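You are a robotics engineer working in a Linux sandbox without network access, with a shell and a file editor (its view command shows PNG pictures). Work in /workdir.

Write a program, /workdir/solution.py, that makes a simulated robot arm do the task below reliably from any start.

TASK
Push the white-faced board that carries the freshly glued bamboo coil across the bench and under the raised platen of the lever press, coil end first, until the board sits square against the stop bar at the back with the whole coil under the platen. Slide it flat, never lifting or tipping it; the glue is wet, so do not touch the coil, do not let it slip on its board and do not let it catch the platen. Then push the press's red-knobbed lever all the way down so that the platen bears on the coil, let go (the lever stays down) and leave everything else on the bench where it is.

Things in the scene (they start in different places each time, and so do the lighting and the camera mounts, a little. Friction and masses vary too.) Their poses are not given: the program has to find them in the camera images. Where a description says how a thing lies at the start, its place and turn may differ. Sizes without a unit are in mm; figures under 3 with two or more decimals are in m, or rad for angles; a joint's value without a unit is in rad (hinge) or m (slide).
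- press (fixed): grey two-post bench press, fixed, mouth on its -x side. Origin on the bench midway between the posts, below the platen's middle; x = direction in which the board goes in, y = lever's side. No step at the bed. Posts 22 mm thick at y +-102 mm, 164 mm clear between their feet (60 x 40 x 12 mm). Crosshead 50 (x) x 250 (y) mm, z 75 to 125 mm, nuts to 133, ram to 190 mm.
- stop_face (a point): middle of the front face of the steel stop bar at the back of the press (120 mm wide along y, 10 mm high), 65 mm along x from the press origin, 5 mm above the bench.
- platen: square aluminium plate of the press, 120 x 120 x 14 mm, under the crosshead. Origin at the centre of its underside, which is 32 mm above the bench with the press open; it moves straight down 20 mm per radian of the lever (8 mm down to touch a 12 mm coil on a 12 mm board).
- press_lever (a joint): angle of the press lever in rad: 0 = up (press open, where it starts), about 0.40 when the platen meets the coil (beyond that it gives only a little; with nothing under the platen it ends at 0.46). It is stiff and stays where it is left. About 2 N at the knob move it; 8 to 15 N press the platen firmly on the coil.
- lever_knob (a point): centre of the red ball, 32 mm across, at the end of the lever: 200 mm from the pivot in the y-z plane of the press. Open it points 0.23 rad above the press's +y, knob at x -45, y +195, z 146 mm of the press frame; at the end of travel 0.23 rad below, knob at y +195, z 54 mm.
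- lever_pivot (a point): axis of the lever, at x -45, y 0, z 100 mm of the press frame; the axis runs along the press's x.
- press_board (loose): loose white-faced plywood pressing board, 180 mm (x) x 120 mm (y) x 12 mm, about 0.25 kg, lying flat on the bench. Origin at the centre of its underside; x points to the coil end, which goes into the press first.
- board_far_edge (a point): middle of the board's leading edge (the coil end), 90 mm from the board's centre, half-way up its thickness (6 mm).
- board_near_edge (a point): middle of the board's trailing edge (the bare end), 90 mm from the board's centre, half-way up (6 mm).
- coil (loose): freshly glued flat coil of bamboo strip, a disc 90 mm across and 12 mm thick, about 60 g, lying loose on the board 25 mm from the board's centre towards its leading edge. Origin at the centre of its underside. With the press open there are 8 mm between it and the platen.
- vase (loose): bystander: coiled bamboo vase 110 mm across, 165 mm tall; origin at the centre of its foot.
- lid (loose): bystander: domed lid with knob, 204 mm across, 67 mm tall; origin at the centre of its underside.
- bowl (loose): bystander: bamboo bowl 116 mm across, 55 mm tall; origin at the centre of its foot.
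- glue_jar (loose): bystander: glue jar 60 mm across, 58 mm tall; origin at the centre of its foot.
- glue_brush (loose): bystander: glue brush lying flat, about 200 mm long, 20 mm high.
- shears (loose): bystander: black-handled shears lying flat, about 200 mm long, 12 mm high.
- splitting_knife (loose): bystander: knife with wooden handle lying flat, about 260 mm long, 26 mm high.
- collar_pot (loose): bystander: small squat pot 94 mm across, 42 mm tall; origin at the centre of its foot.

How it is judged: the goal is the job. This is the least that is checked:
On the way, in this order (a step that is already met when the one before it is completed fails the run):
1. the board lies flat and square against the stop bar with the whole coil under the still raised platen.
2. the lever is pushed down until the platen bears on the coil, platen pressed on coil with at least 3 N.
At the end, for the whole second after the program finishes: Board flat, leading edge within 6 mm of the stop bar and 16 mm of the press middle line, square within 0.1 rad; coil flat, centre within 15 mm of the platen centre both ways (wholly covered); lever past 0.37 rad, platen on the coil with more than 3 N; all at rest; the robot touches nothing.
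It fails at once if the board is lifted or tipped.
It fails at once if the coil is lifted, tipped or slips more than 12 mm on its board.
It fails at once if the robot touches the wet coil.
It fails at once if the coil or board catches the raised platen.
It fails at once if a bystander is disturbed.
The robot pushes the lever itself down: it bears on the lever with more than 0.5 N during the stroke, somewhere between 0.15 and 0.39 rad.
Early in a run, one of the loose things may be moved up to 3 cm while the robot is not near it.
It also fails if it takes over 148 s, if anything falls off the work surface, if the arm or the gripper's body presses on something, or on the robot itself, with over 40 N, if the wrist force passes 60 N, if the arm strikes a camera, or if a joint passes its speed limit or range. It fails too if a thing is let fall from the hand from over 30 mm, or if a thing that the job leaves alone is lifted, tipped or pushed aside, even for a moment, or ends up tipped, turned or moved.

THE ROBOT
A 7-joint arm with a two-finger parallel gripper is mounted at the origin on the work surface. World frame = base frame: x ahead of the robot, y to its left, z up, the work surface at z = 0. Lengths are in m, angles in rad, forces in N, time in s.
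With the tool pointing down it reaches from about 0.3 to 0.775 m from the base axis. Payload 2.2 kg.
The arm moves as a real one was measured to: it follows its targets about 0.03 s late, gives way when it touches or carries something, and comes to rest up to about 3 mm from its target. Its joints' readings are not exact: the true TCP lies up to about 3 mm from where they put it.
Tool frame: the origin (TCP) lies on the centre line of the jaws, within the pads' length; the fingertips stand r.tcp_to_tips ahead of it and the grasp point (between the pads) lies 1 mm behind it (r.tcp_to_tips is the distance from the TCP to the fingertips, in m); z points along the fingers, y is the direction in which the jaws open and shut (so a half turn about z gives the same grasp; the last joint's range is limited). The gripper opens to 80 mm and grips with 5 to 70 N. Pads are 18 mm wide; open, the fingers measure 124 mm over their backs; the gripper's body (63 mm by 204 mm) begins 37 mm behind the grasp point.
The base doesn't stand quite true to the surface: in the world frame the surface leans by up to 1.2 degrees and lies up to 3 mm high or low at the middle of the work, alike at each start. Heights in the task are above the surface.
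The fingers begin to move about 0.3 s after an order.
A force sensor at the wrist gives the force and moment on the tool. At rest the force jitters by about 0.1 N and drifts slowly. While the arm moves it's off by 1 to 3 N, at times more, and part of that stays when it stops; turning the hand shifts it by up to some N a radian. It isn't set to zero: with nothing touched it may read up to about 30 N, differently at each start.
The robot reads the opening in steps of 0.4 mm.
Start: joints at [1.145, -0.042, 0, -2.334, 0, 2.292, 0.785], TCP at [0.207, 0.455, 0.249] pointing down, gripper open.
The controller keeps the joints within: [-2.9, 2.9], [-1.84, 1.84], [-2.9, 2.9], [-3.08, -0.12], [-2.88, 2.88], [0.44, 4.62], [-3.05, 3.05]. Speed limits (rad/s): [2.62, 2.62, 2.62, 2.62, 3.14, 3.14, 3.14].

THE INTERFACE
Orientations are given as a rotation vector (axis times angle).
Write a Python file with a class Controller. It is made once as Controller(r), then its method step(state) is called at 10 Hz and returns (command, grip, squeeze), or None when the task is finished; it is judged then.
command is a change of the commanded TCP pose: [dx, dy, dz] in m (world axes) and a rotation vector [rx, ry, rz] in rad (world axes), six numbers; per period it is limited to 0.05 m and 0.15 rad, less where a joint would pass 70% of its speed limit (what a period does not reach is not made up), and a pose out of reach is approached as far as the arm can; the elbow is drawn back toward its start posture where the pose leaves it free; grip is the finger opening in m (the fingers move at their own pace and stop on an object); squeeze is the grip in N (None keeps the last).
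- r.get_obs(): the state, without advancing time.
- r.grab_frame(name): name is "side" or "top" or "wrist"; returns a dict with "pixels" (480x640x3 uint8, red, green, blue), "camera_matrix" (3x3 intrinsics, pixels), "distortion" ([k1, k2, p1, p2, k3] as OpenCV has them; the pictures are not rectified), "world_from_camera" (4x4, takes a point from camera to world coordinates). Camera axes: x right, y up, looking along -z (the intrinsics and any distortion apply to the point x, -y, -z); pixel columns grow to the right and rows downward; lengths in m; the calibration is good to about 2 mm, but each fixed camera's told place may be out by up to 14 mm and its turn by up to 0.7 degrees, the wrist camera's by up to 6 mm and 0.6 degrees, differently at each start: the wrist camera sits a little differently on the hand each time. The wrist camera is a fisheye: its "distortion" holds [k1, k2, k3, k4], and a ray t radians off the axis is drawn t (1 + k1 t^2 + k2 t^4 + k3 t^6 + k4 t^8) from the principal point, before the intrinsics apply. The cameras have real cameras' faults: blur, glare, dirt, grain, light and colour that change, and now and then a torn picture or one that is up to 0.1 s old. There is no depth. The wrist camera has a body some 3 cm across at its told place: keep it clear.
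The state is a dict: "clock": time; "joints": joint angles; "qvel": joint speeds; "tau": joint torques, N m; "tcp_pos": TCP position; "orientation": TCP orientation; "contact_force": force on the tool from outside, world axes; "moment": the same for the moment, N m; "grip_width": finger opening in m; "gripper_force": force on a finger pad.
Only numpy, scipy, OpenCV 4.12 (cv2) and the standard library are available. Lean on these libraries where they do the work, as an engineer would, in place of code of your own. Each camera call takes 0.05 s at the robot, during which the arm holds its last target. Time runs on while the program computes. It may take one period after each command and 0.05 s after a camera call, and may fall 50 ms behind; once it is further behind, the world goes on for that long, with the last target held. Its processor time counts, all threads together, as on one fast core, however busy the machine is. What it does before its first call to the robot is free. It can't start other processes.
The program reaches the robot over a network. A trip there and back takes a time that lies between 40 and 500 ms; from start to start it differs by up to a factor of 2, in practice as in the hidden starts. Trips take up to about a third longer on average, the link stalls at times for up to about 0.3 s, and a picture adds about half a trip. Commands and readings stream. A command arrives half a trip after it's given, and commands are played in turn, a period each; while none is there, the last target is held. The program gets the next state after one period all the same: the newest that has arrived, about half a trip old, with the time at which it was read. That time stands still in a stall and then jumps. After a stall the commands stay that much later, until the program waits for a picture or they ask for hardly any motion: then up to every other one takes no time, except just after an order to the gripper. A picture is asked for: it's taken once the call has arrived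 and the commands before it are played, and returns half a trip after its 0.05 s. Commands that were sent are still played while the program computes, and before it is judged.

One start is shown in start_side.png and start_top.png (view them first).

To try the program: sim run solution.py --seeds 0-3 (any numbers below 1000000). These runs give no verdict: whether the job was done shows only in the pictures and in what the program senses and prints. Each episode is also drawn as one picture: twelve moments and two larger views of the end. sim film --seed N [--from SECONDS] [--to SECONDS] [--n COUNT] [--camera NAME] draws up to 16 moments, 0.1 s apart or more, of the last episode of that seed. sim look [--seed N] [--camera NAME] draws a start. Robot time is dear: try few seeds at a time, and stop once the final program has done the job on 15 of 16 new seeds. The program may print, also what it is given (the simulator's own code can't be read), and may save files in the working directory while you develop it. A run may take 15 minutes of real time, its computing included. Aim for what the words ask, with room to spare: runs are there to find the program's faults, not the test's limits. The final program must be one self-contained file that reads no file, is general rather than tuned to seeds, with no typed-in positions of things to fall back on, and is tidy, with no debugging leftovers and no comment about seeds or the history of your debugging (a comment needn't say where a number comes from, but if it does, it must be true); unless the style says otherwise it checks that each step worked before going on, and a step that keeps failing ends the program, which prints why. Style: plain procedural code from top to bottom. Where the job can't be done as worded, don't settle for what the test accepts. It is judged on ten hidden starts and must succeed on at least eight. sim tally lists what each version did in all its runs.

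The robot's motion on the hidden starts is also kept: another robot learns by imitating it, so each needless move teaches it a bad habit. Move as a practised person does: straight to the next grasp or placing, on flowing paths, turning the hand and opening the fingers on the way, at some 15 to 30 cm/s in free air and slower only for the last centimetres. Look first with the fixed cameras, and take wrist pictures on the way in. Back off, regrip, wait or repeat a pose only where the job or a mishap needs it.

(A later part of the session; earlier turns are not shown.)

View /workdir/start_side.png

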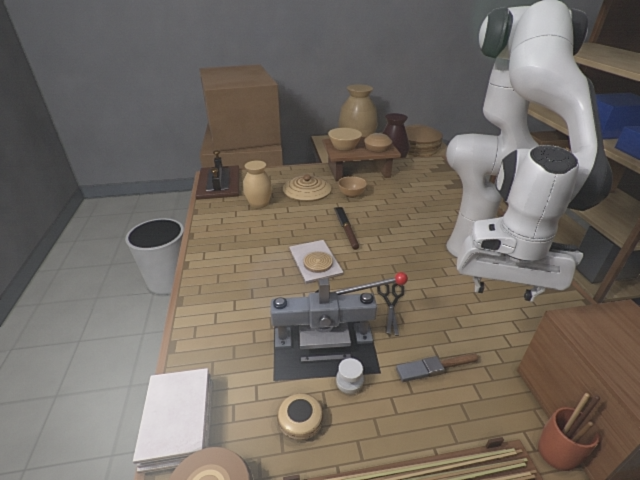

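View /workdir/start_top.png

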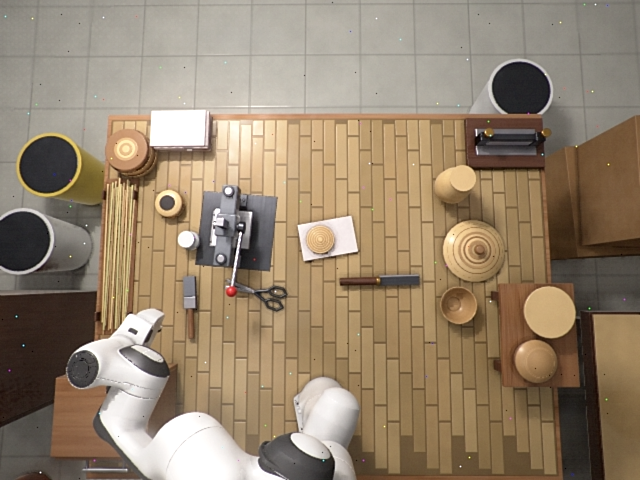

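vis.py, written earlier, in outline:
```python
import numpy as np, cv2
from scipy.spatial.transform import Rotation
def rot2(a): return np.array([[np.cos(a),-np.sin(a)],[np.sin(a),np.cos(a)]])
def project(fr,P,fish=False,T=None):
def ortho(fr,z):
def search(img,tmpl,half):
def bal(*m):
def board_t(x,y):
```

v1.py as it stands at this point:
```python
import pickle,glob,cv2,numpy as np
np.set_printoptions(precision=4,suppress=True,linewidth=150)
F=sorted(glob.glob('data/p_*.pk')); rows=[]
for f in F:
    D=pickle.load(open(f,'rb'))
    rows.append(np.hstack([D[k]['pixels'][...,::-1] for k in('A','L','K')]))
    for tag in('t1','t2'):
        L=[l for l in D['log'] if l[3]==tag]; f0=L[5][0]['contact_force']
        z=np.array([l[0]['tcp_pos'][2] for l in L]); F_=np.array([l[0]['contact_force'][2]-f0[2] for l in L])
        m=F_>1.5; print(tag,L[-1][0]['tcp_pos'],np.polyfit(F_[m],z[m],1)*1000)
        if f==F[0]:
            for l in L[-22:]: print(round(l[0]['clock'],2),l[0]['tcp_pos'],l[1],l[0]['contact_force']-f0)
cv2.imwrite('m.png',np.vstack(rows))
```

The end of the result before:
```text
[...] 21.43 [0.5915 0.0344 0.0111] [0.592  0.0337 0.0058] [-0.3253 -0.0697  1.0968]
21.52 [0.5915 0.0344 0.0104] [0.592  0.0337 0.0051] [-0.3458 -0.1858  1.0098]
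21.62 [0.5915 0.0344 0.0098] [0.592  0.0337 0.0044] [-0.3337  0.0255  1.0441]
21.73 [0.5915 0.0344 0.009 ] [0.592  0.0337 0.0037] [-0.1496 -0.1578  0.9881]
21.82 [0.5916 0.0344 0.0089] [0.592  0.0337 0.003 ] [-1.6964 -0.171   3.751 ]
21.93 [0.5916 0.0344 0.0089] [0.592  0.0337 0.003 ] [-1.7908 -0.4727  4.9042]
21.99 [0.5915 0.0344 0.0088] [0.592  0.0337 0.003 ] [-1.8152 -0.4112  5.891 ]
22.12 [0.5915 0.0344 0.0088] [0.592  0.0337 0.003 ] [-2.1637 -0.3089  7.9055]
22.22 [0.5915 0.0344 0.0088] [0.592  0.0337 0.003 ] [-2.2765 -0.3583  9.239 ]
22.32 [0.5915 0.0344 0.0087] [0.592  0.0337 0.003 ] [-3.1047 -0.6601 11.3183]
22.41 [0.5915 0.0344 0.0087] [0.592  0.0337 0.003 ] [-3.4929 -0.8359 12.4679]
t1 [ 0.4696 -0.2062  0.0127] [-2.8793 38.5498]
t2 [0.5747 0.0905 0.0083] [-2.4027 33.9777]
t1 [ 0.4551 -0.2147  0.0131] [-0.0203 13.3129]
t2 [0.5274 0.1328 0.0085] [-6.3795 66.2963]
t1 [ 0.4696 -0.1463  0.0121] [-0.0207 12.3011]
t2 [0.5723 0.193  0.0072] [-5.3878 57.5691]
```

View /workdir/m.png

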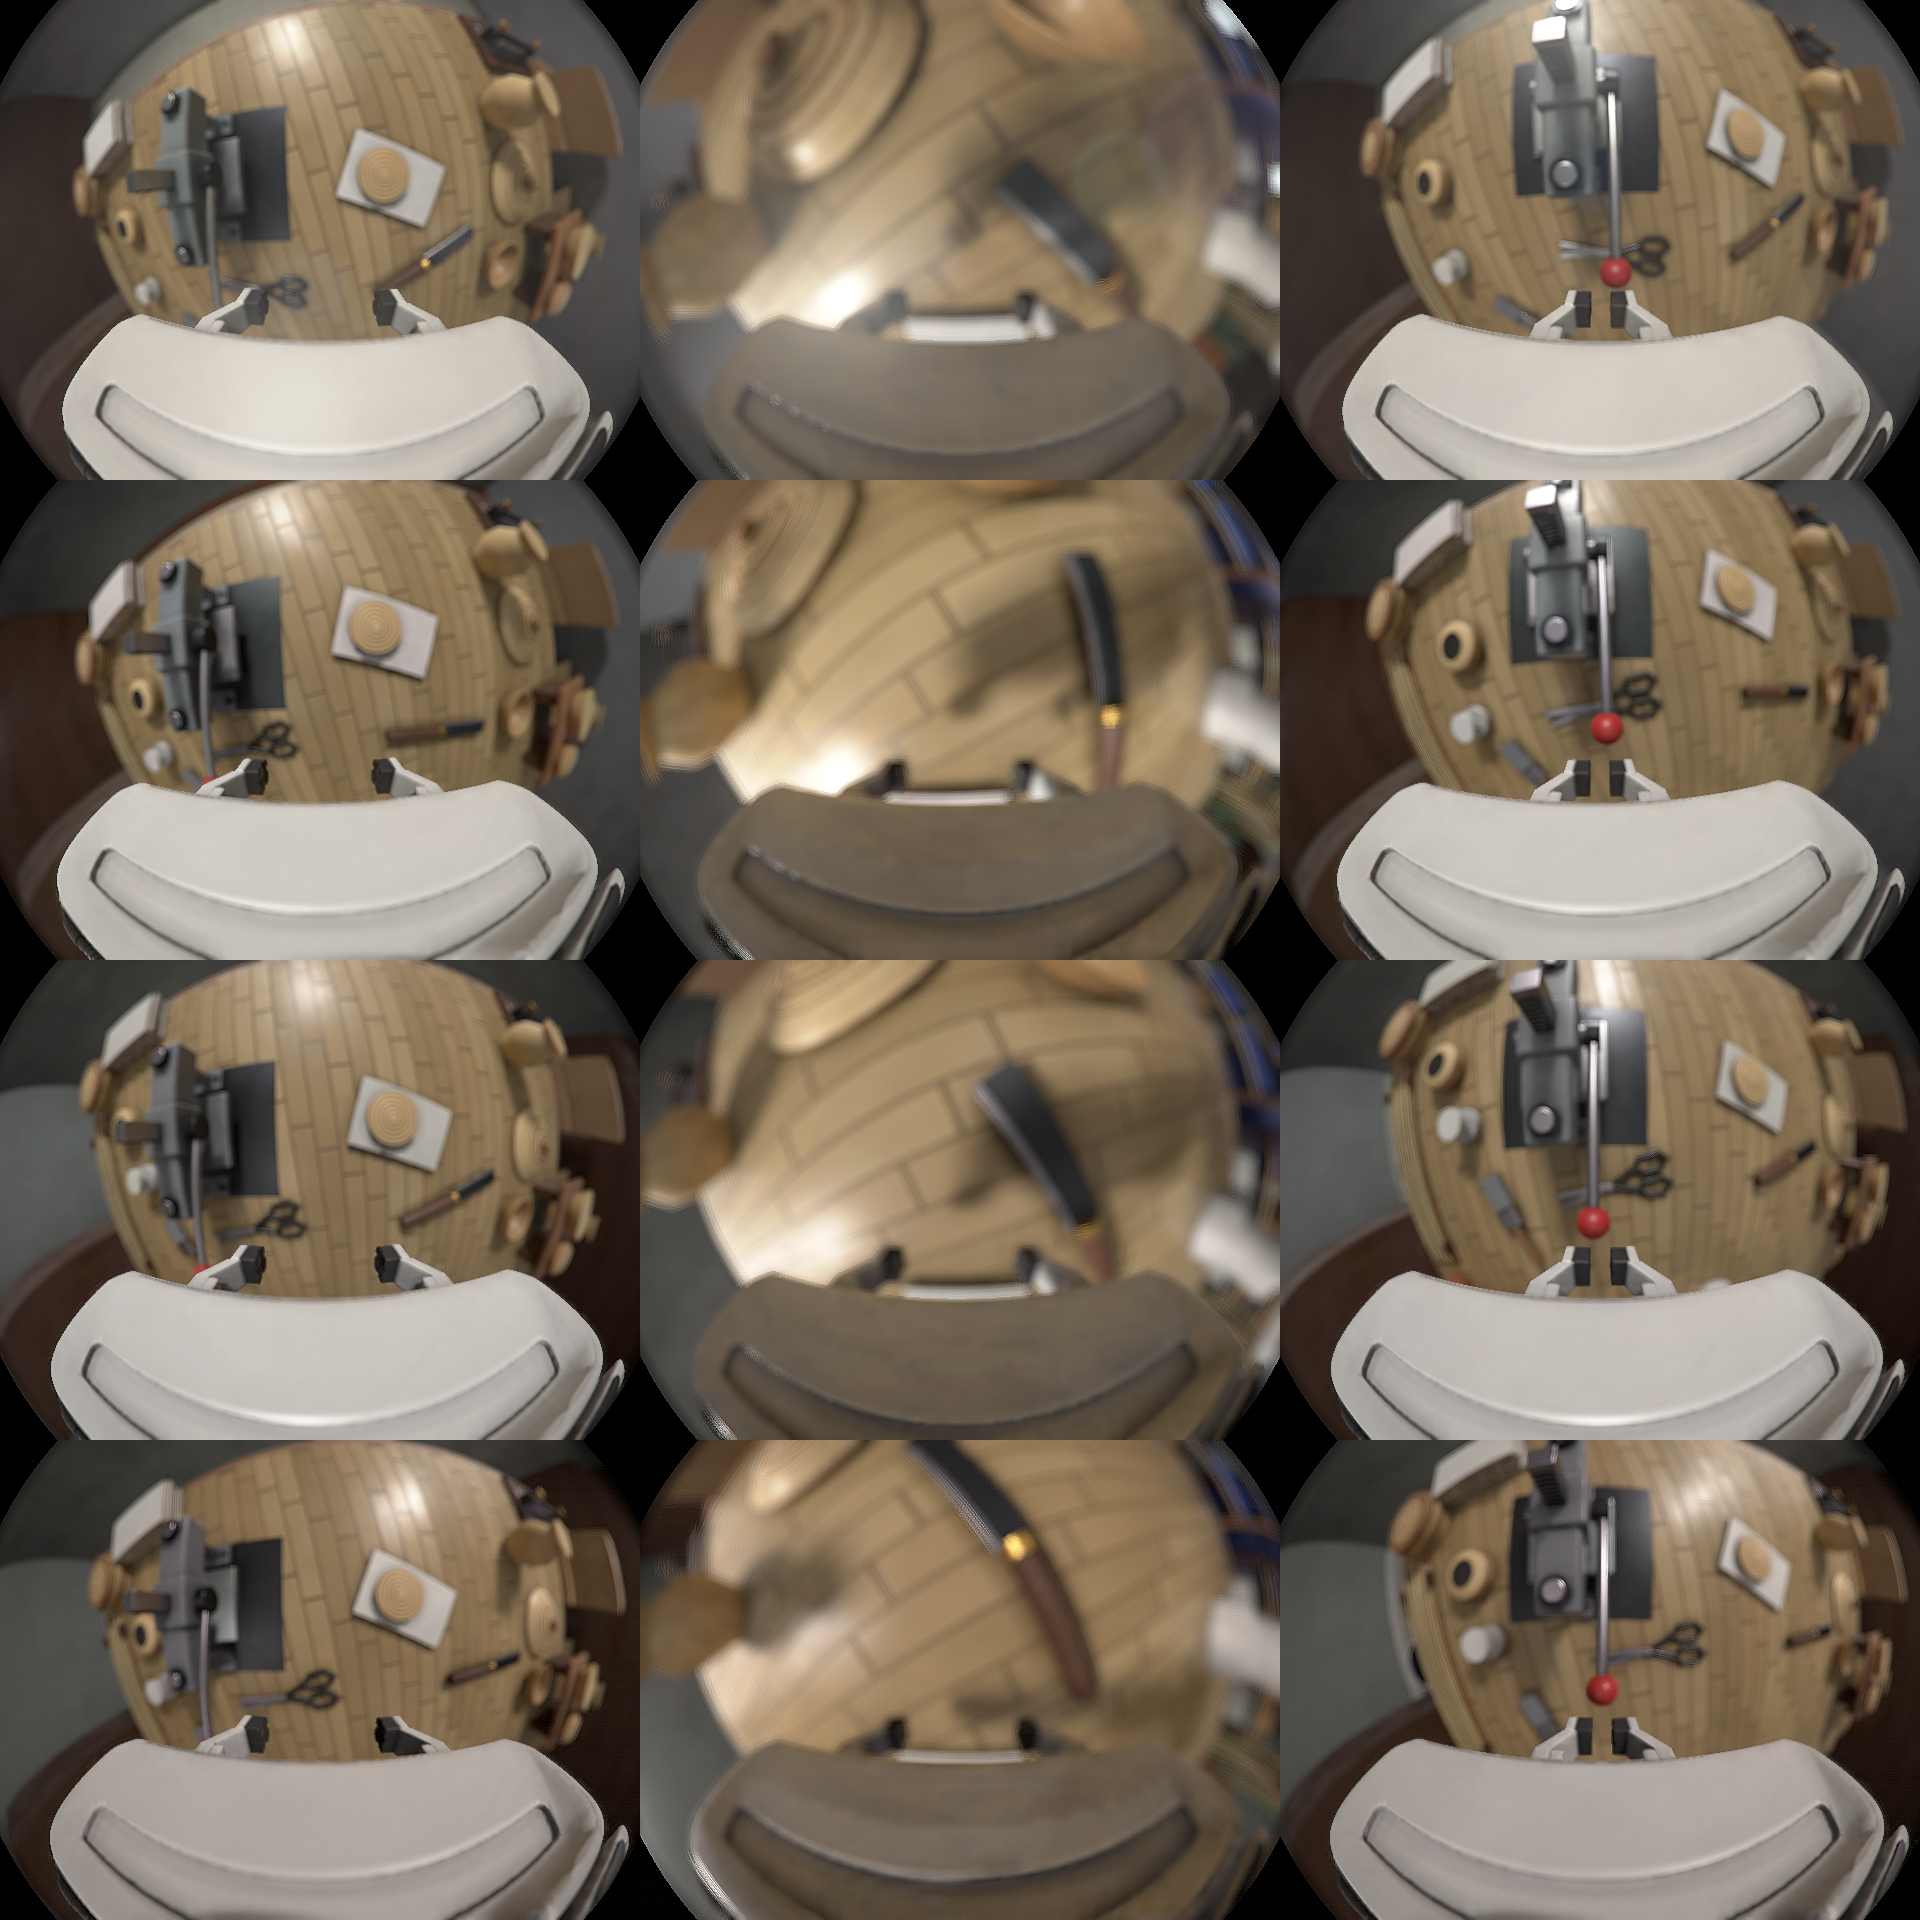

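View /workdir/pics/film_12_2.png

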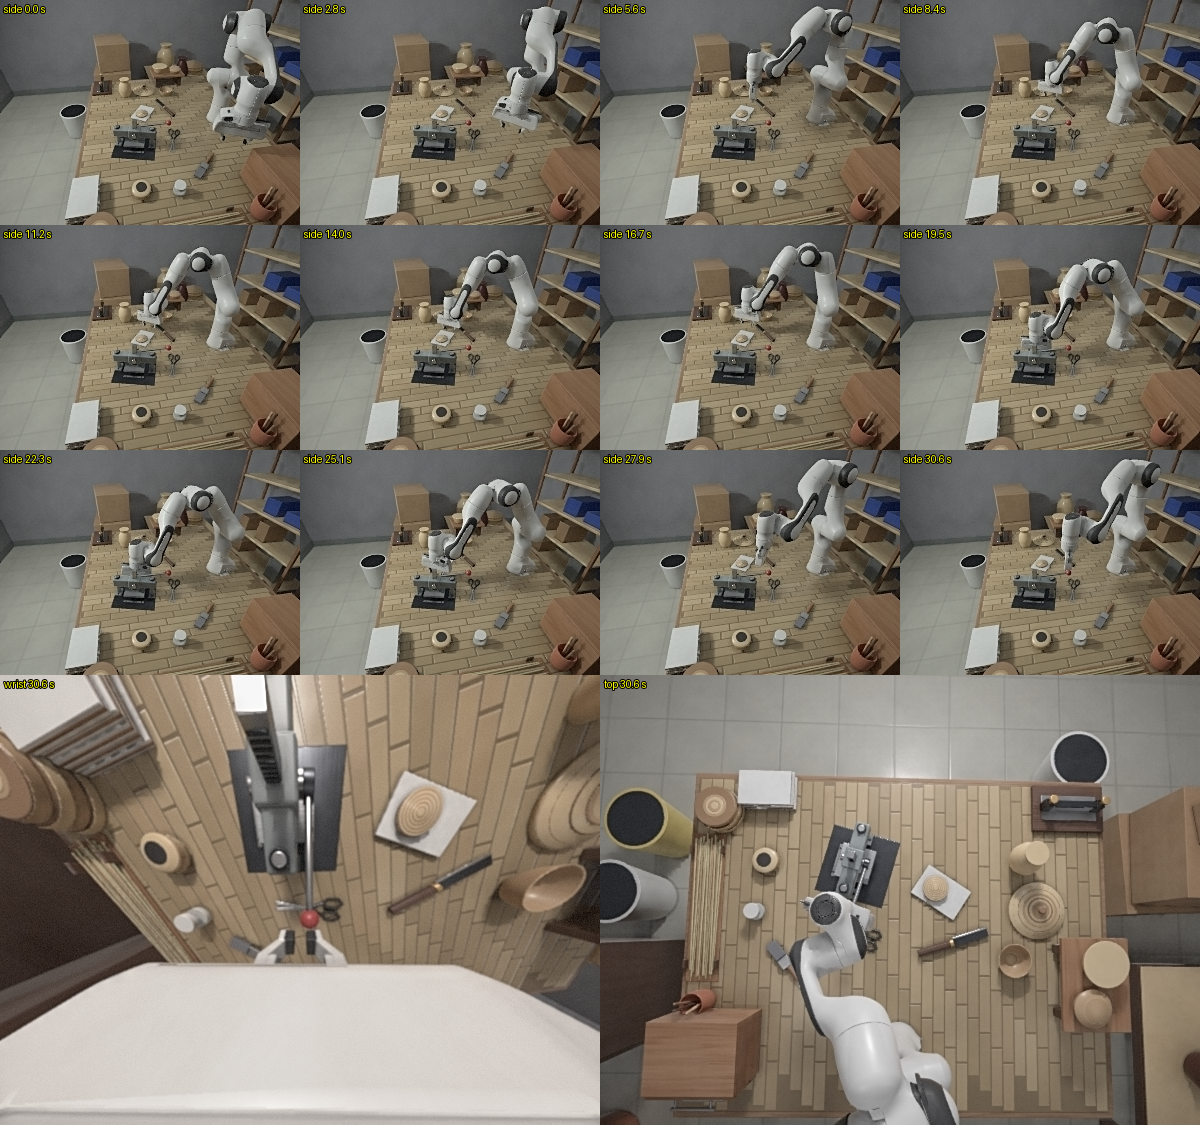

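```bash
cd /workdir; mkdir -p looks; for s in $(seq 100 147); do f=$(sim look --seed $s --camera top | awk '{print $2}'); mv $f looks/$s.png; done
cat > v2.py <<'E'
from vis import *
import glob,pickle
A=np.array([(0.4574,-0.2609,13.6),(0.4551,-0.2147,13.2),(0.4696,-0.2062,12.8),(0.4696,-0.1463,12.2),(0.5915,0.0344,8.9),(0.5274,0.1328,8.6),(0.5747,0.0905,8.4),(0.5723,0.193,7.4)])
M=np.c_[A[:,:2],np.ones(8)]; c=np.linalg.lstsq(M,A[:,2]-8,rcond=None)[0]; print(c,M@c-A[:,2]+8)
fr=pickle.load(open(sorted(glob.glob('data/s_*'))[0],'rb'))['top']; out=[]
for f in sorted(glob.glob('looks/*')):
    fr['pixels']=cv2.imread(f)[...,::-1].copy()
    o=ortho(fr,0.012); w=(o[...,0]-o[...,2])/(o[...,0]+o[...,2]+20)
    b=search(w,board_t,.135); p=search(w,press_t,.21)
    yaw=(p[3]-np.pi/4)%(np.pi/2)+np.pi/4
    P=np.array(p[1:3])+rot2(p[3])@[-.015,0]+rot2(yaw)@[.015,0]
    print(f,round(b[0],2),round(p[0],2),P.round(3),round(np.degrees(yaw)),((np.array(b[1:3])-P)@rot2(yaw)*1000).round(),round(np.degrees(b[3]-yaw)))
    out.append(o[...,::-1].astype(np.uint8))
cv2.imwrite('m.png',np.vstack([np.hstack(out[i:i+12]) for i in range(0,48,12)]))
E
python3 v2.py
```

View /workdir/m.png

```text
[-11.96132853 -10.61512665   8.29322719] [-0.00839793 -0.07130573  0.06502643  0.02918035 -0.04705899 -0.02486629
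  0.05838273 -0.00096057]
looks/100.png 0.18 0.18 [0.596 0.32 ] 78 [-299.   11.] 14
looks/101.png 0.16 0.18 [0.599 0.255] 82 [-351.   23.] -6
looks/102.png 0.17 0.18 [0.581 0.28 ] 80 [-317.  -10.] 4
looks/103.png 0.17 0.16 [0.589 0.356] 88 [-309.  -30.] 8
looks/104.png 0.18 0.2 [0.667 0.223] 76 [-346.   12.] -4
looks/105.png 0.16 0.15 [0.673 0.252] 80 [-349.  -36.] 4
looks/106.png 0.16 0.18 [0.617 0.295] 82 [-299.  -37.] -10
looks/107.png 0.18 0.18 [0.615 0.352] 84 [-331.  -44.] 20
looks/108.png 0.15 0.19 [0.572 0.324] 78 [-358.  -35.] 14
looks/109.png 0.16 0.18 [0.564 0.296] 78 [-331.  -29.] 2
looks/110.png 0.18 0.17 [0.615 0.267] 82 [-355.   22.] 6
looks/111.png 0.19 0.2 [0.575 0.276] 84 [-316.  -34.] 20
looks/112.png 0.18 0.2 [0.639 0.248] 74 [-366.  -11.] -10
looks/113.png 0.18 0.19 [0.603 0.272] 84 [-335.   32.] -12
looks/114.png 0.17 0.2 [0.648 0.15 ] 84 [-334.    5.] 0
looks/115.png 0.15 0.17 [0.592 0.242] 88 [-379.  -29.] -4
looks/116.png 0.08 0.12 [0.685 0.228] 88 [249. 494.] 180
looks/117.png 0.19 0.2 [0.577 0.324] 80 [-335.  -21.] -4
looks/118.png 0.15 0.17 [0.585 0.376] 80 [-328.  -36.] 16
looks/119.png 0.16 0.16 [0.606 0.338] 78 [-320.  -33.] -22
looks/120.png 0.17 0.19 [0.647 0.188] 84 [-331.   -4.] -4
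looks/121.png 0.19 0.21 [0.599 0.308] 84 [-329.   17.] -4
looks/122.png 0.17 0.17 [0.609 0.24 ] 80 [-310.   -1.] -16
looks/123.png 0.13 0.22 [0.646 0.238] 78 [-356.   20.] -10
looks/124.png 0.16 0.19 [0.662 0.15 ] 86 [-331.   27.] 2
looks/125.png 0.14 0.15 [0.629 0.228] 80 [-366.   18.] 12
looks/126.png 0.15 0.16 [0.539 0.333] 90 [-359.  -33.] 18
looks/127.png 0.16 0.2 [0.604 0.256] 86 [-350.   -4.] 14
looks/128.png 0.17 0.18 [0.644 0.302] 80 [-365.   -3.] 16
looks/129.png 0.16 0.2 [0.6   0.126] 88 [-317.   13.] -4
looks/130.png 0.17 0.2 [0.556 0.282] 80 [-312.   -6.] 0
looks/131.png 0.17 0.2 [0.679 0.255] 76 [-363.   28.] 4
looks/132.png 0.15 0.19 [0.628 0.182] 88 [-312.    1.] 16
looks/133.png 0.18 0.2 [0.615 0.26 ] 84 [-322.  -19.] 12
looks/134.png 0.16 0.21 [0.644 0.26 ] 86 [-352.   12.] 6
looks/135.png 0.17 0.2 [0.588 0.306] 88 [-355.  -32.] 0
looks/136.png 0.16 0.19 [0.685 0.236] 80 [-317.   -6.] -12
looks/137.png 0.15 0.19 [0.659 0.24 ] 84 [-334.  -12.] -4
looks/138.png 0.18 0.2 [0.607 0.265] 90 [-311.    7.] -14
looks/139.png 0.18 0.19 [0.575 0.228] 74 [-301.  -34.] -10
looks/140.png 0.17 0.17 [0.564 0.284] 78 [-333.   -1.] -10
looks/141.png 0.16 0.19 [0.682 0.146] 78 [-340.    3.] -10
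looks/142.png 0.17 0.21 [0.673 0.232] 88 [-323.   18.] -8
looks/143.png 0.15 0.18 [0.574 0.246] 86 [-327.   27.] -18
looks/144.png 0.18 0.14 [0.552 0.264] 78 [-351.  -29.] 10
looks/145.png 0.16 0.19 [0.592 0.18 ] 78 [-313.    3.] 10
looks/146.png 0.17 0.19 [0.576 0.23 ] 80 [-312.  -27.] 8
looks/147.png 0.18 0.22 [0.587 0.203] 82 [-358.   10.] -10
```

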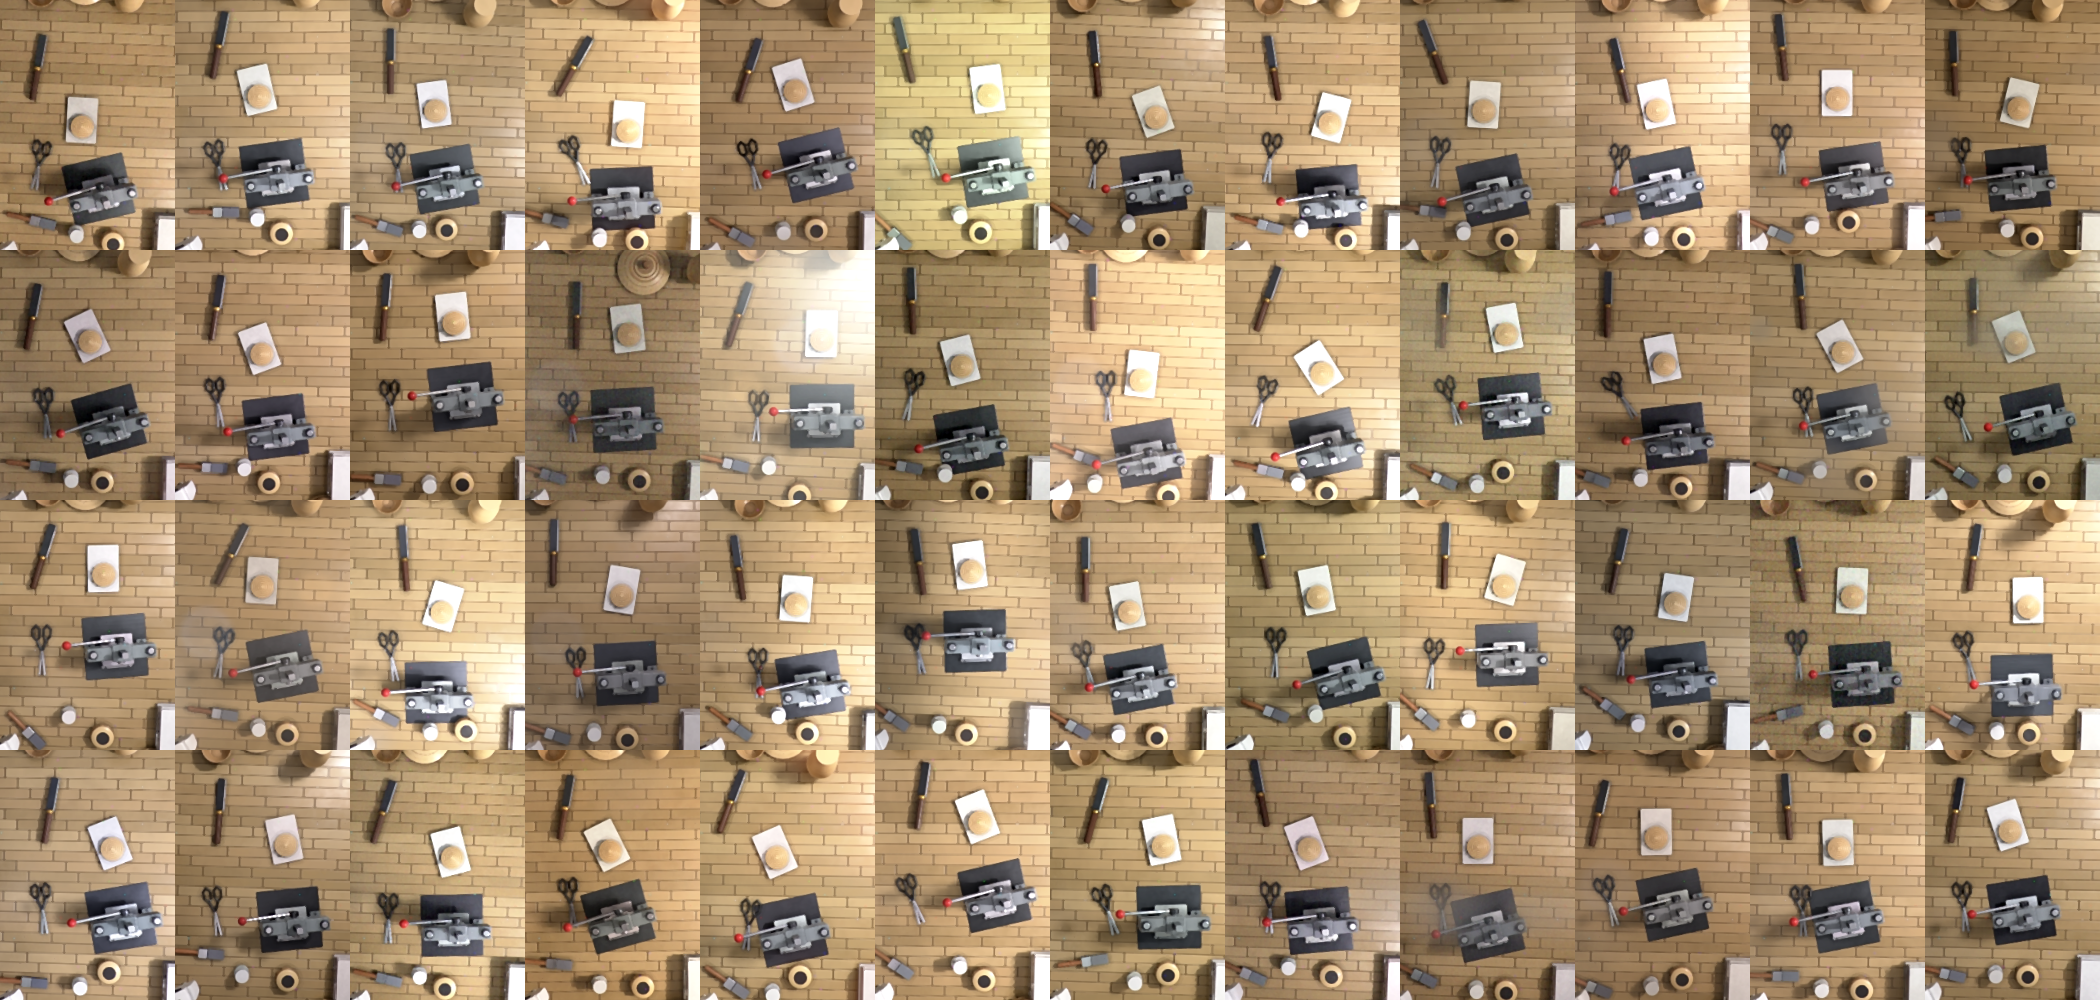

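```bash
cd /workdir; cat > part_vision.py <<'E'
"""Push the board with the glued coil into the lever press, then press the lever down.

All positions are in the bench frame (z = height above the bench top), in metres.
A pose is (x, y, heading).
"""
from types import SimpleNamespace

import cv2
import numpy as np
from scipy.interpolate import BPoly
from scipy.optimize import least_squares
from scipy.spatial.transform import Rotation

# The bench top in the robot's base frame, measured by touching it with the fingertips.
BENCH_TILT = Rotation.from_rotvec([-0.0106, 0.0120, 0.0])
BENCH_ORIGIN = np.array([0.0, 0.0, 0.0083])

BOARD_HALF_LENGTH, BOARD_HALF_WIDTH, BOARD_TOP = 0.090, 0.060, 0.012
COIL_AHEAD, COIL_RADIUS = 0.025, 0.045
BED_FRONT, BED_BACK, BED_HALF_WIDTH = -0.137, 0.107, 0.122  # dark plate under the press
SEATED_X = 0.065 - BOARD_HALF_LENGTH  # board's centre in the press frame, at the stop bar
LEVER_PIVOT, LEVER_LENGTH, LEVER_RISE = np.array([-0.045, 0.0, 0.100]), 0.200, 0.23
KNOB_RADIUS = 0.016

CELL = 0.004  # grid of the template search
WRIST_CLEAR_ROWS = 275  # below this row the hand may hide the scene


# ---------------------------------------------------------------- geometry

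def turn(heading):
    return Rotation.from_rotvec([0.0, 0.0, heading])


def place(pose, points):
    """Bench coordinates of points given in a thing's own frame."""
    return np.asarray(points, float) @ turn(pose[2]).as_matrix().T + [pose[0], pose[1], 0.0]


def wrap(angle):
    return (angle + np.pi) % (2 * np.pi) - np.pi


def relative(pose, base):
    """The pose as seen from the frame of base."""
    x, y, _ = turn(-base[2]).apply([pose[0] - base[0], pose[1] - base[1], 0.0])
    return np.array([x, y, wrap(pose[2] - base[2])])


def compose(base, pose):
    """Bench pose of a pose given in the frame of base."""
    return np.append(place(base, [pose[0], pose[1], 0.0])[:2], base[2] + pose[2])


def knob_centre(angle):
    """The knob in the press frame at a given lever angle."""
    slope = LEVER_RISE - angle
    return LEVER_PIVOT + LEVER_LENGTH * np.array([0.0, np.cos(slope), np.sin(slope)])


# ---------------------------------------------------------------- vision

def make_view(frame):
    """A camera frame's calibration in the bench frame, and the colour maps searched in it."""
    red, green, blue = cv2.split(cv2.medianBlur(frame["pixels"], 3).astype(np.float32))
    pose = np.asarray(frame["world_from_camera"])
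    return SimpleNamespace(
        matrix=np.asarray(frame["camera_matrix"]), distortion=np.asarray(frame["distortion"]),
        position=BENCH_TILT.inv().apply(pose[:3, 3] - BENCH_ORIGIN),
        axes=BENCH_TILT.inv().as_matrix() @ pose[:3, :3] * [1, -1, -1],
        red=red, blue=blue,
        warmth=(red - blue) / (red + blue + 20),  # wood is warm; board and press are not
        redness=(red - 2 * green + blue) / (red + green + 20))


def project(view, points, correction=np.zeros(6)):
    """Pixels of bench points; correction shifts (first three) and turns the camera."""
    points = np.asarray(points, float)
    axes = view.axes @ Rotation.from_rotvec(correction[3:]).as_matrix()
    rays = ((points.reshape(-1, 3) - view.position - correction[:3]) @ axes)[:, None]
    rays[..., 2] = np.maximum(rays[..., 2], 1e-3)
    lens = cv2.fisheye if len(view.distortion) == 4 else cv2
    pixels, _ = lens.projectPoints(rays, np.zeros(3), np.zeros(3), view.matrix, view.distortion)
    return pixels.reshape(points.shape[:-1] + (2,))


def sample(image, pixels):
    return cv2.remap(image, pixels.astype(np.float32), None, cv2.INTER_LINEAR,
                     borderMode=cv2.BORDER_REPLICATE)


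def grid(x_range, y_range, z):
    x, y = np.meshgrid(np.arange(*x_range, CELL), np.arange(*y_range, CELL))
    return np.dstack([x, y, np.full_like(x, z)])


def board_template():
    """Points in the board's frame and the warmth expected at them."""
    points = grid((-0.108, 0.109), (-0.076, 0.077), BOARD_TOP)
    x, y = points[..., 0], points[..., 1]
    white = (abs(x) < BOARD_HALF_LENGTH) & (abs(y) < BOARD_HALF_WIDTH)
    return points, ~white | (np.hypot(x - COIL_AHEAD, y) < COIL_RADIUS)


def bed_template(back):
    """Points in the press frame, as far in as x = back, and the warmth expected at them."""
    points = grid((BED_FRONT - 0.026, back), (-0.148, 0.149), 0.0)
    x, y = points[..., 0], points[..., 1]
    return points, (x < BED_FRONT) | (x > BED_BACK) | (abs(y) > BED_HALF_WIDTH)


def search(view, template, guess, reach, swing):
    """Best match of a template within reach (m) and swing (rad) of a pose: (pose, correlation)."""
    points, expected = template
    low, high = points[0, 0], points[-1, -1]
    span = reach + max(np.linalg.norm(points[..., :2], axis=-1).max(), 0.0)
    area = grid((guess[0] - span, guess[0] + span), (guess[1] - span, guess[1] + span), low[2])
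    plan = sample(view.warmth, project(view, area))
    window = grid((low[0] - reach, high[0] + reach), (low[1] - reach, high[1] + reach), low[2])
    best_pose, best_score = guess, -1.0
    for heading in guess[2] + np.linspace(-swing, swing, 2 * int(np.ceil(swing / 0.06)) + 1):
        spots = place((guess[0], guess[1], heading), window)
        patch = sample(plan, (spots - area[0, 0])[..., :2] / CELL)
        scores = cv2.matchTemplate(patch, expected.astype(np.float32), cv2.TM_CCOEFF_NORMED)
        _, score, _, (column, row) = cv2.minMaxLoc(scores)
        if score > best_score:
            origin = spots[row, column] - turn(heading).apply(low)
            best_pose, best_score = np.append(origin[:2], heading), score
    return best_pose, best_score


def find_press(view):
    """Rough pose of the press anywhere in the arm's work area, or None."""
    square, score = search(view, bed_template(BED_BACK + 0.027), (0.55, 0.0, 0.0), 0.45, np.pi / 4)
    middle = (BED_FRONT + BED_BACK) / 2
    # The bed is square, so the red knob has to tell which side the mouth is on.
    poses = [compose(compose(square, (middle, 0.0, quarter * np.pi / 2)), (-middle, 0.0, 0.0))
             for quarter in range(4)]
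    around_knob = knob_centre(0.0) + grid((-0.03, 0.031), (-0.03, 0.031), 0.0)
    reds = [np.percentile(sample(view.redness, project(view, place(pose, around_knob))), 92)
            for pose in poses]
    print('press',score,np.round(reds,2)) #DBG
    return poses[np.argmax(reds)] if score > 0.5 and max(reds) > 0.12 else None


def find_board(view, press):
    """Rough pose of the board on the bench in front of the press's mouth, or None."""
    board, score = search(view, board_template(), compose(press, (-0.36, 0.0, 0.0)), 0.16, 0.7)
    print('board',score) #DBG
    return board if score > 0.5 else None


def outline(front, back, half_width, z, closed):
    """Points and outward normals along a rectangle's -x end and sides, and if closed its +x end."""
    across = np.arange(-half_width + 0.008, half_width - 0.007, 0.004)
    along = np.arange(front + 0.008, back - 0.007, 0.004)
    rows = [(front, y, z, -1, 0, 0) for y in across]
    rows += [(x, side * half_width, z, 0, side, 0) for side in (-1, 1) for x in along]
    if closed:
        rows += [(back, y, z, 1, 0, 0) for y in across]
    return np.hsplit(np.array(rows), 2)


def measure_edges(view, image, pose, edges, correction, reach):
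    """Seek the steepest outward rise of image across each edge point, within reach of the model.

    Returns the model points that were seen, their pixels, and the edges' normals in the picture.
    """
    points, normals = edges
    offsets = np.linspace(-reach, reach, 41)
    lines = project(view, place(pose, points[:, None] + offsets[:, None] * normals[:, None]), correction)
    rise = cv2.GaussianBlur(np.gradient(sample(image, lines), axis=1), (9, 1), 0)
    peak = rise.argmax(axis=1)
    pixels = lines[np.arange(len(points)), peak]
    ahead = project(view, place(pose, points + 0.001 * np.cross(normals, [0, 0, 1])), correction)
    across = (ahead - lines[:, 20])[:, ::-1] * [1, -1]
    across /= np.linalg.norm(across, axis=1, keepdims=True)
    seen = (peak > 0) & (peak < 40) & (rise.max(axis=1) > 0) & (pixels[:, 1] < WRIST_CLEAR_ROWS)
    return points[seen], pixels[seen], across[seen]


def fit_scene(view, press, board, board_edges):
    """Refine both poses on a wrist picture's edges, letting the camera's mount give a little.

    Returns (press, board), or None if too little of either outline agrees with the fit.
    """
    bed_edges = outline(BED_FRONT, -0.045, BED_HALF_WIDTH, 0.0, closed=False)
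    things = [(view.red, bed_edges), (-view.blue, board_edges)]
    mount_error = np.repeat([0.003, 0.005], 3)

    def misfits(values, found):
        return [((project(view, place(pose, points), values[6:]) - pixels) * across).sum(axis=1)
                for pose, (points, pixels, across) in zip((values[:3], values[3:6]), found)]

    values = np.concatenate([press, board, np.zeros(6)])
    for reach in (0.016, 0.008, 0.006):
        found = [measure_edges(view, image, pose, edges, values[6:], reach)
                 for pose, (image, edges) in zip((values[:3], values[3:6]), things)]
        if min(len(points) for points, _, _ in found) < 10:
            return None
        values = least_squares(
            lambda v: np.concatenate(misfits(v, found) + [2 * v[6:] / mount_error]),
            values, loss="soft_l1", f_scale=0.7, x_scale=0.01, max_nfev=15).x
    support = [(abs(misfit) < 1.5).sum() / len(edges[0])
               for misfit, (_, edges) in zip(misfits(values, found), things)]
    view.dbg=(values,found,support,[np.median(abs(m)) for m in misfits(values,found)]) #DBG
    return (values[:3], values[3:6]) if min(support) > 0.55 else None


def locate_outside(view, press, board):
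    """Close poses of the press and of the board in front of it, or None."""
    press, press_score = search(view, bed_template(-0.07), press, 0.05, 0.12)
    board, board_score = search(view, board_template(), board, 0.08, 0.5)
    print('wrist',press_score,board_score) #DBG
    if min(press_score, board_score) < 0.5:
        return None
    edges = outline(-BOARD_HALF_LENGTH, BOARD_HALF_LENGTH, BOARD_HALF_WIDTH, BOARD_TOP, closed=True)
    return fit_scene(view, press, board, edges)


def locate_inside(view, press):
    """Close poses of the press and of the board's bare end sticking out of it, or None."""
    edges = outline(-BOARD_HALF_LENGTH, -0.04, BOARD_HALF_WIDTH, BOARD_TOP, closed=False)
    return fit_scene(view, press, compose(press, (SEATED_X, 0.0, 0.0)), edges)
E
cat > v3.py <<'E'
from part_vision import *
import glob,pickle,time
np.set_printoptions(precision=4,suppress=True,linewidth=150)
def box(x0,x1,y0,y1,z):
    t=np.linspace(0,1,12)[:,None]; c=np.array([[x0,y0,z],[x1,y0,z],[x1,y1,z],[x0,y1,z],[x0,y0,z]])
    return np.vstack([c[i]+(c[i+1]-c[i])*t for i in range(4)])
def draw(fr,v,press,board,corr,S=4):
    im=cv2.resize(fr['pixels'][...,::-1],None,fx=S,fy=S,interpolation=cv2.INTER_CUBIC)
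    def pl(pose,P,c): cv2.polylines(im,[((project(v,place(pose,P),corr)+.5)*S).astype(np.int32)],False,c,1)
    pl(press,box(BED_FRONT,BED_BACK,-BED_HALF_WIDTH,BED_HALF_WIDTH,0),(0,255,0))
    pl(press,box(-.06,.06,-.06,.06,.046),(255,255,0)); pl(press,box(-.025,.025,-.125,.125,.125),(255,0,255))
    for p in (knob_centre(0),[0,.102,.133],[0,-.102,.133]):
        cv2.drawMarker(im,tuple(((project(v,place(press,p),corr)+.5)*S).astype(int).tolist()),(0,255,255))
    pl(board,box(-.09,.09,-.06,.06,.012),(0,0,255))
    return im
if __name__=='__main__':
  ims=[]
  for f in sorted(glob.glob('data/p_*.pk')):
    D=pickle.load(open(f,'rb')); t=time.process_time()
    v=make_view(D['top']); P=find_press(v); B=find_board(v,P); print(P,B,time.process_time()-t,find_board(make_view(D['side']),P),find_board(make_view(D['top2']),P))
    for k in 'AK':
        t=time.process_time(); v=make_view(D[k]); res=locate_outside(v,P,B); val=v.dbg[0]
        print(k,val,v.dbg[2:],relative(val[3:6],val[:3]),time.process_time()-t)
        ims.append(draw(D[k],v,val[:3],val[3:6],val[6:],3)[100:950,350:1550])
  cv2.imwrite('m.png',np.vstack([np.hstack(ims[0:2]),np.hstack(ims[2:4])]))
E
python3 v3.py
```

View /workdir/m.png

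```text
press 0.9057300090789795 [-0.02  0.45 -0.02 -0.02]
board 0.9178475141525269
board 0.8129756450653076
board 0.7483479976654053
[0.6348 0.1681 1.2903] [ 0.5314 -0.1468  0.9986] 0.36152627000000015 [ 0.5376 -0.1223  0.9986] [ 0.5314 -0.1468  0.9986]
wrist 0.9743298888206482 0.8926171660423279
A [ 0.6149  0.1744  1.3055  0.5178 -0.1375  0.9833 -0.      0.     -0.0005 -0.0054 -0.0199 -0.0005] ([np.float64(0.9693877551020408), np.float64(0.855072463768116)], [np.float64(0.2918675462521991), np.float64(0.7286321936031755)]) [-0.3265  0.0118 -0.3223] 0.05804298299999999
wrist 0.9493747353553772 0.8026896715164185
K [ 0.6139  0.1767  1.2974  0.5139 -0.1251  0.991  -0.      0.     -0.0063 -0.0071 -0.0222 -0.0005] ([np.float64(0.8469387755102041), np.float64(0.9927536231884058)], [np.float64(0.3129102066540841), np.float64(0.29065508824368624)]) [-0.3176  0.0148 -0.3064] 0.05409020099999995
press 0.9264600276947021 [-0.03  0.49 -0.02 -0.02]
board 0.9351900219917297
board 0.8625425696372986
board 0.7593309283256531
[0.6146 0.228  1.2903] [ 0.5381 -0.085   1.057 ] 0.3569910970000001 [ 0.5505 -0.0875  1.057 ] [ 0.5381 -0.085   1.057 ]
wrist 0.9637569189071655 0.9209200739860535
A [ 0.6234  0.2341  1.3109  0.5501 -0.0817  1.0723  0.      0.      0.0001 -0.0015 -0.0229 -0.0005] ([np.float64(0.9387755102040817), np.float64(0.9782608695652174)], [np.float64(0.25919909376871136), np.float64(0.6118236172750158)]) [-0.324  -0.0103 -0.2386] 0.04698586800000015
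wrist 0.9511938095092773 0.8598214387893677
K [ 0.6208  0.2351  1.3161  0.5469 -0.0747  1.0811 -0.      0.      0.0017 -0.0029 -0.0197 -0.0005] ([np.float64(0.8163265306122449), np.float64(0.9130434782608695)], [np.float64(0.23836179665295765), np.float64(0.506600685461042)]) [-0.3184 -0.0066 -0.235 ] 0.0529393709999999
press 0.9210670590400696 [-0.    0.48 -0.02 -0.02]
board 0.9319587349891663
board 0.8435240387916565
board 0.7438840270042419
[0.5478 0.275  1.4586] [ 0.5059 -0.0864  1.1669] 0.36502540000000017 [ 0.5022 -0.0849  1.1669] [ 0.5059 -0.0864  1.1669]
wrist 0.9635785818099976 0.8789973258972168
A [ 0.5479  0.2944  1.4258  0.5023 -0.0631  1.1783 -0.      0.     -0.0044 -0.0008 -0.0282 -0.0006] ([np.float64(1.0), np.float64(0.9565217391304348)], [np.float64(0.1517113209874979), np.float64(0.296465881862394)]) [-0.3604 -0.0065 -0.2475] 0.05102507899999997
wrist 0.9319069385528564 0.8083429336547852
K [ 0.5412  0.2934  1.4275  0.4939 -0.056   1.178  -0.      0.     -0.0011 -0.0163 -0.0266 -0.0006] ([np.float64(0.8775510204081632), np.float64(0.9420289855072463)], [np.float64(0.23120005485009823), np.float64(0.41921068049277266)]) [-0.3526 -0.0031 -0.2495] 0.051319239999999766
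press 0.9220516085624695 [-0.02  0.43 -0.03 -0.  ]
board 0.9089906215667725
board 0.7581470608711243
board 0.7159481644630432
[0.6084 0.3323 1.3464] [ 0.5368 -0.028   1.0547] 0.3503053030000003 [ 0.5407 -0.0211  1.0547] [ 0.5387 -0.0246  1.0547]
wrist 0.9641668796539307 0.8861556053161621
A [ 0.6091  0.3426  1.3559  0.5401 -0.0132  1.0282 -0.      0.      0.0002 -0.0066 -0.031  -0.0005] ([np.float64(0.9489795918367347), np.float64(0.9420289855072463)], [np.float64(0.2800563562153603), np.float64(0.44775167946437255)]) [-0.3624 -0.0084 -0.3277] 0.050113379999999985
wrist 0.9371547698974609 0.7996417880058289
K [ 0.6023  0.3414  1.3553  0.5329 -0.0077  1.0292  0.      0.      0.0065 -0.0212 -0.0291 -0.0006] ([np.float64(0.8163265306122449), np.float64(0.8695652173913043)], [np.float64(0.30798883937041077), np.float64(0.5651196626992654)]) [-0.3558 -0.0068 -0.3261] 0.053438480000000066
```

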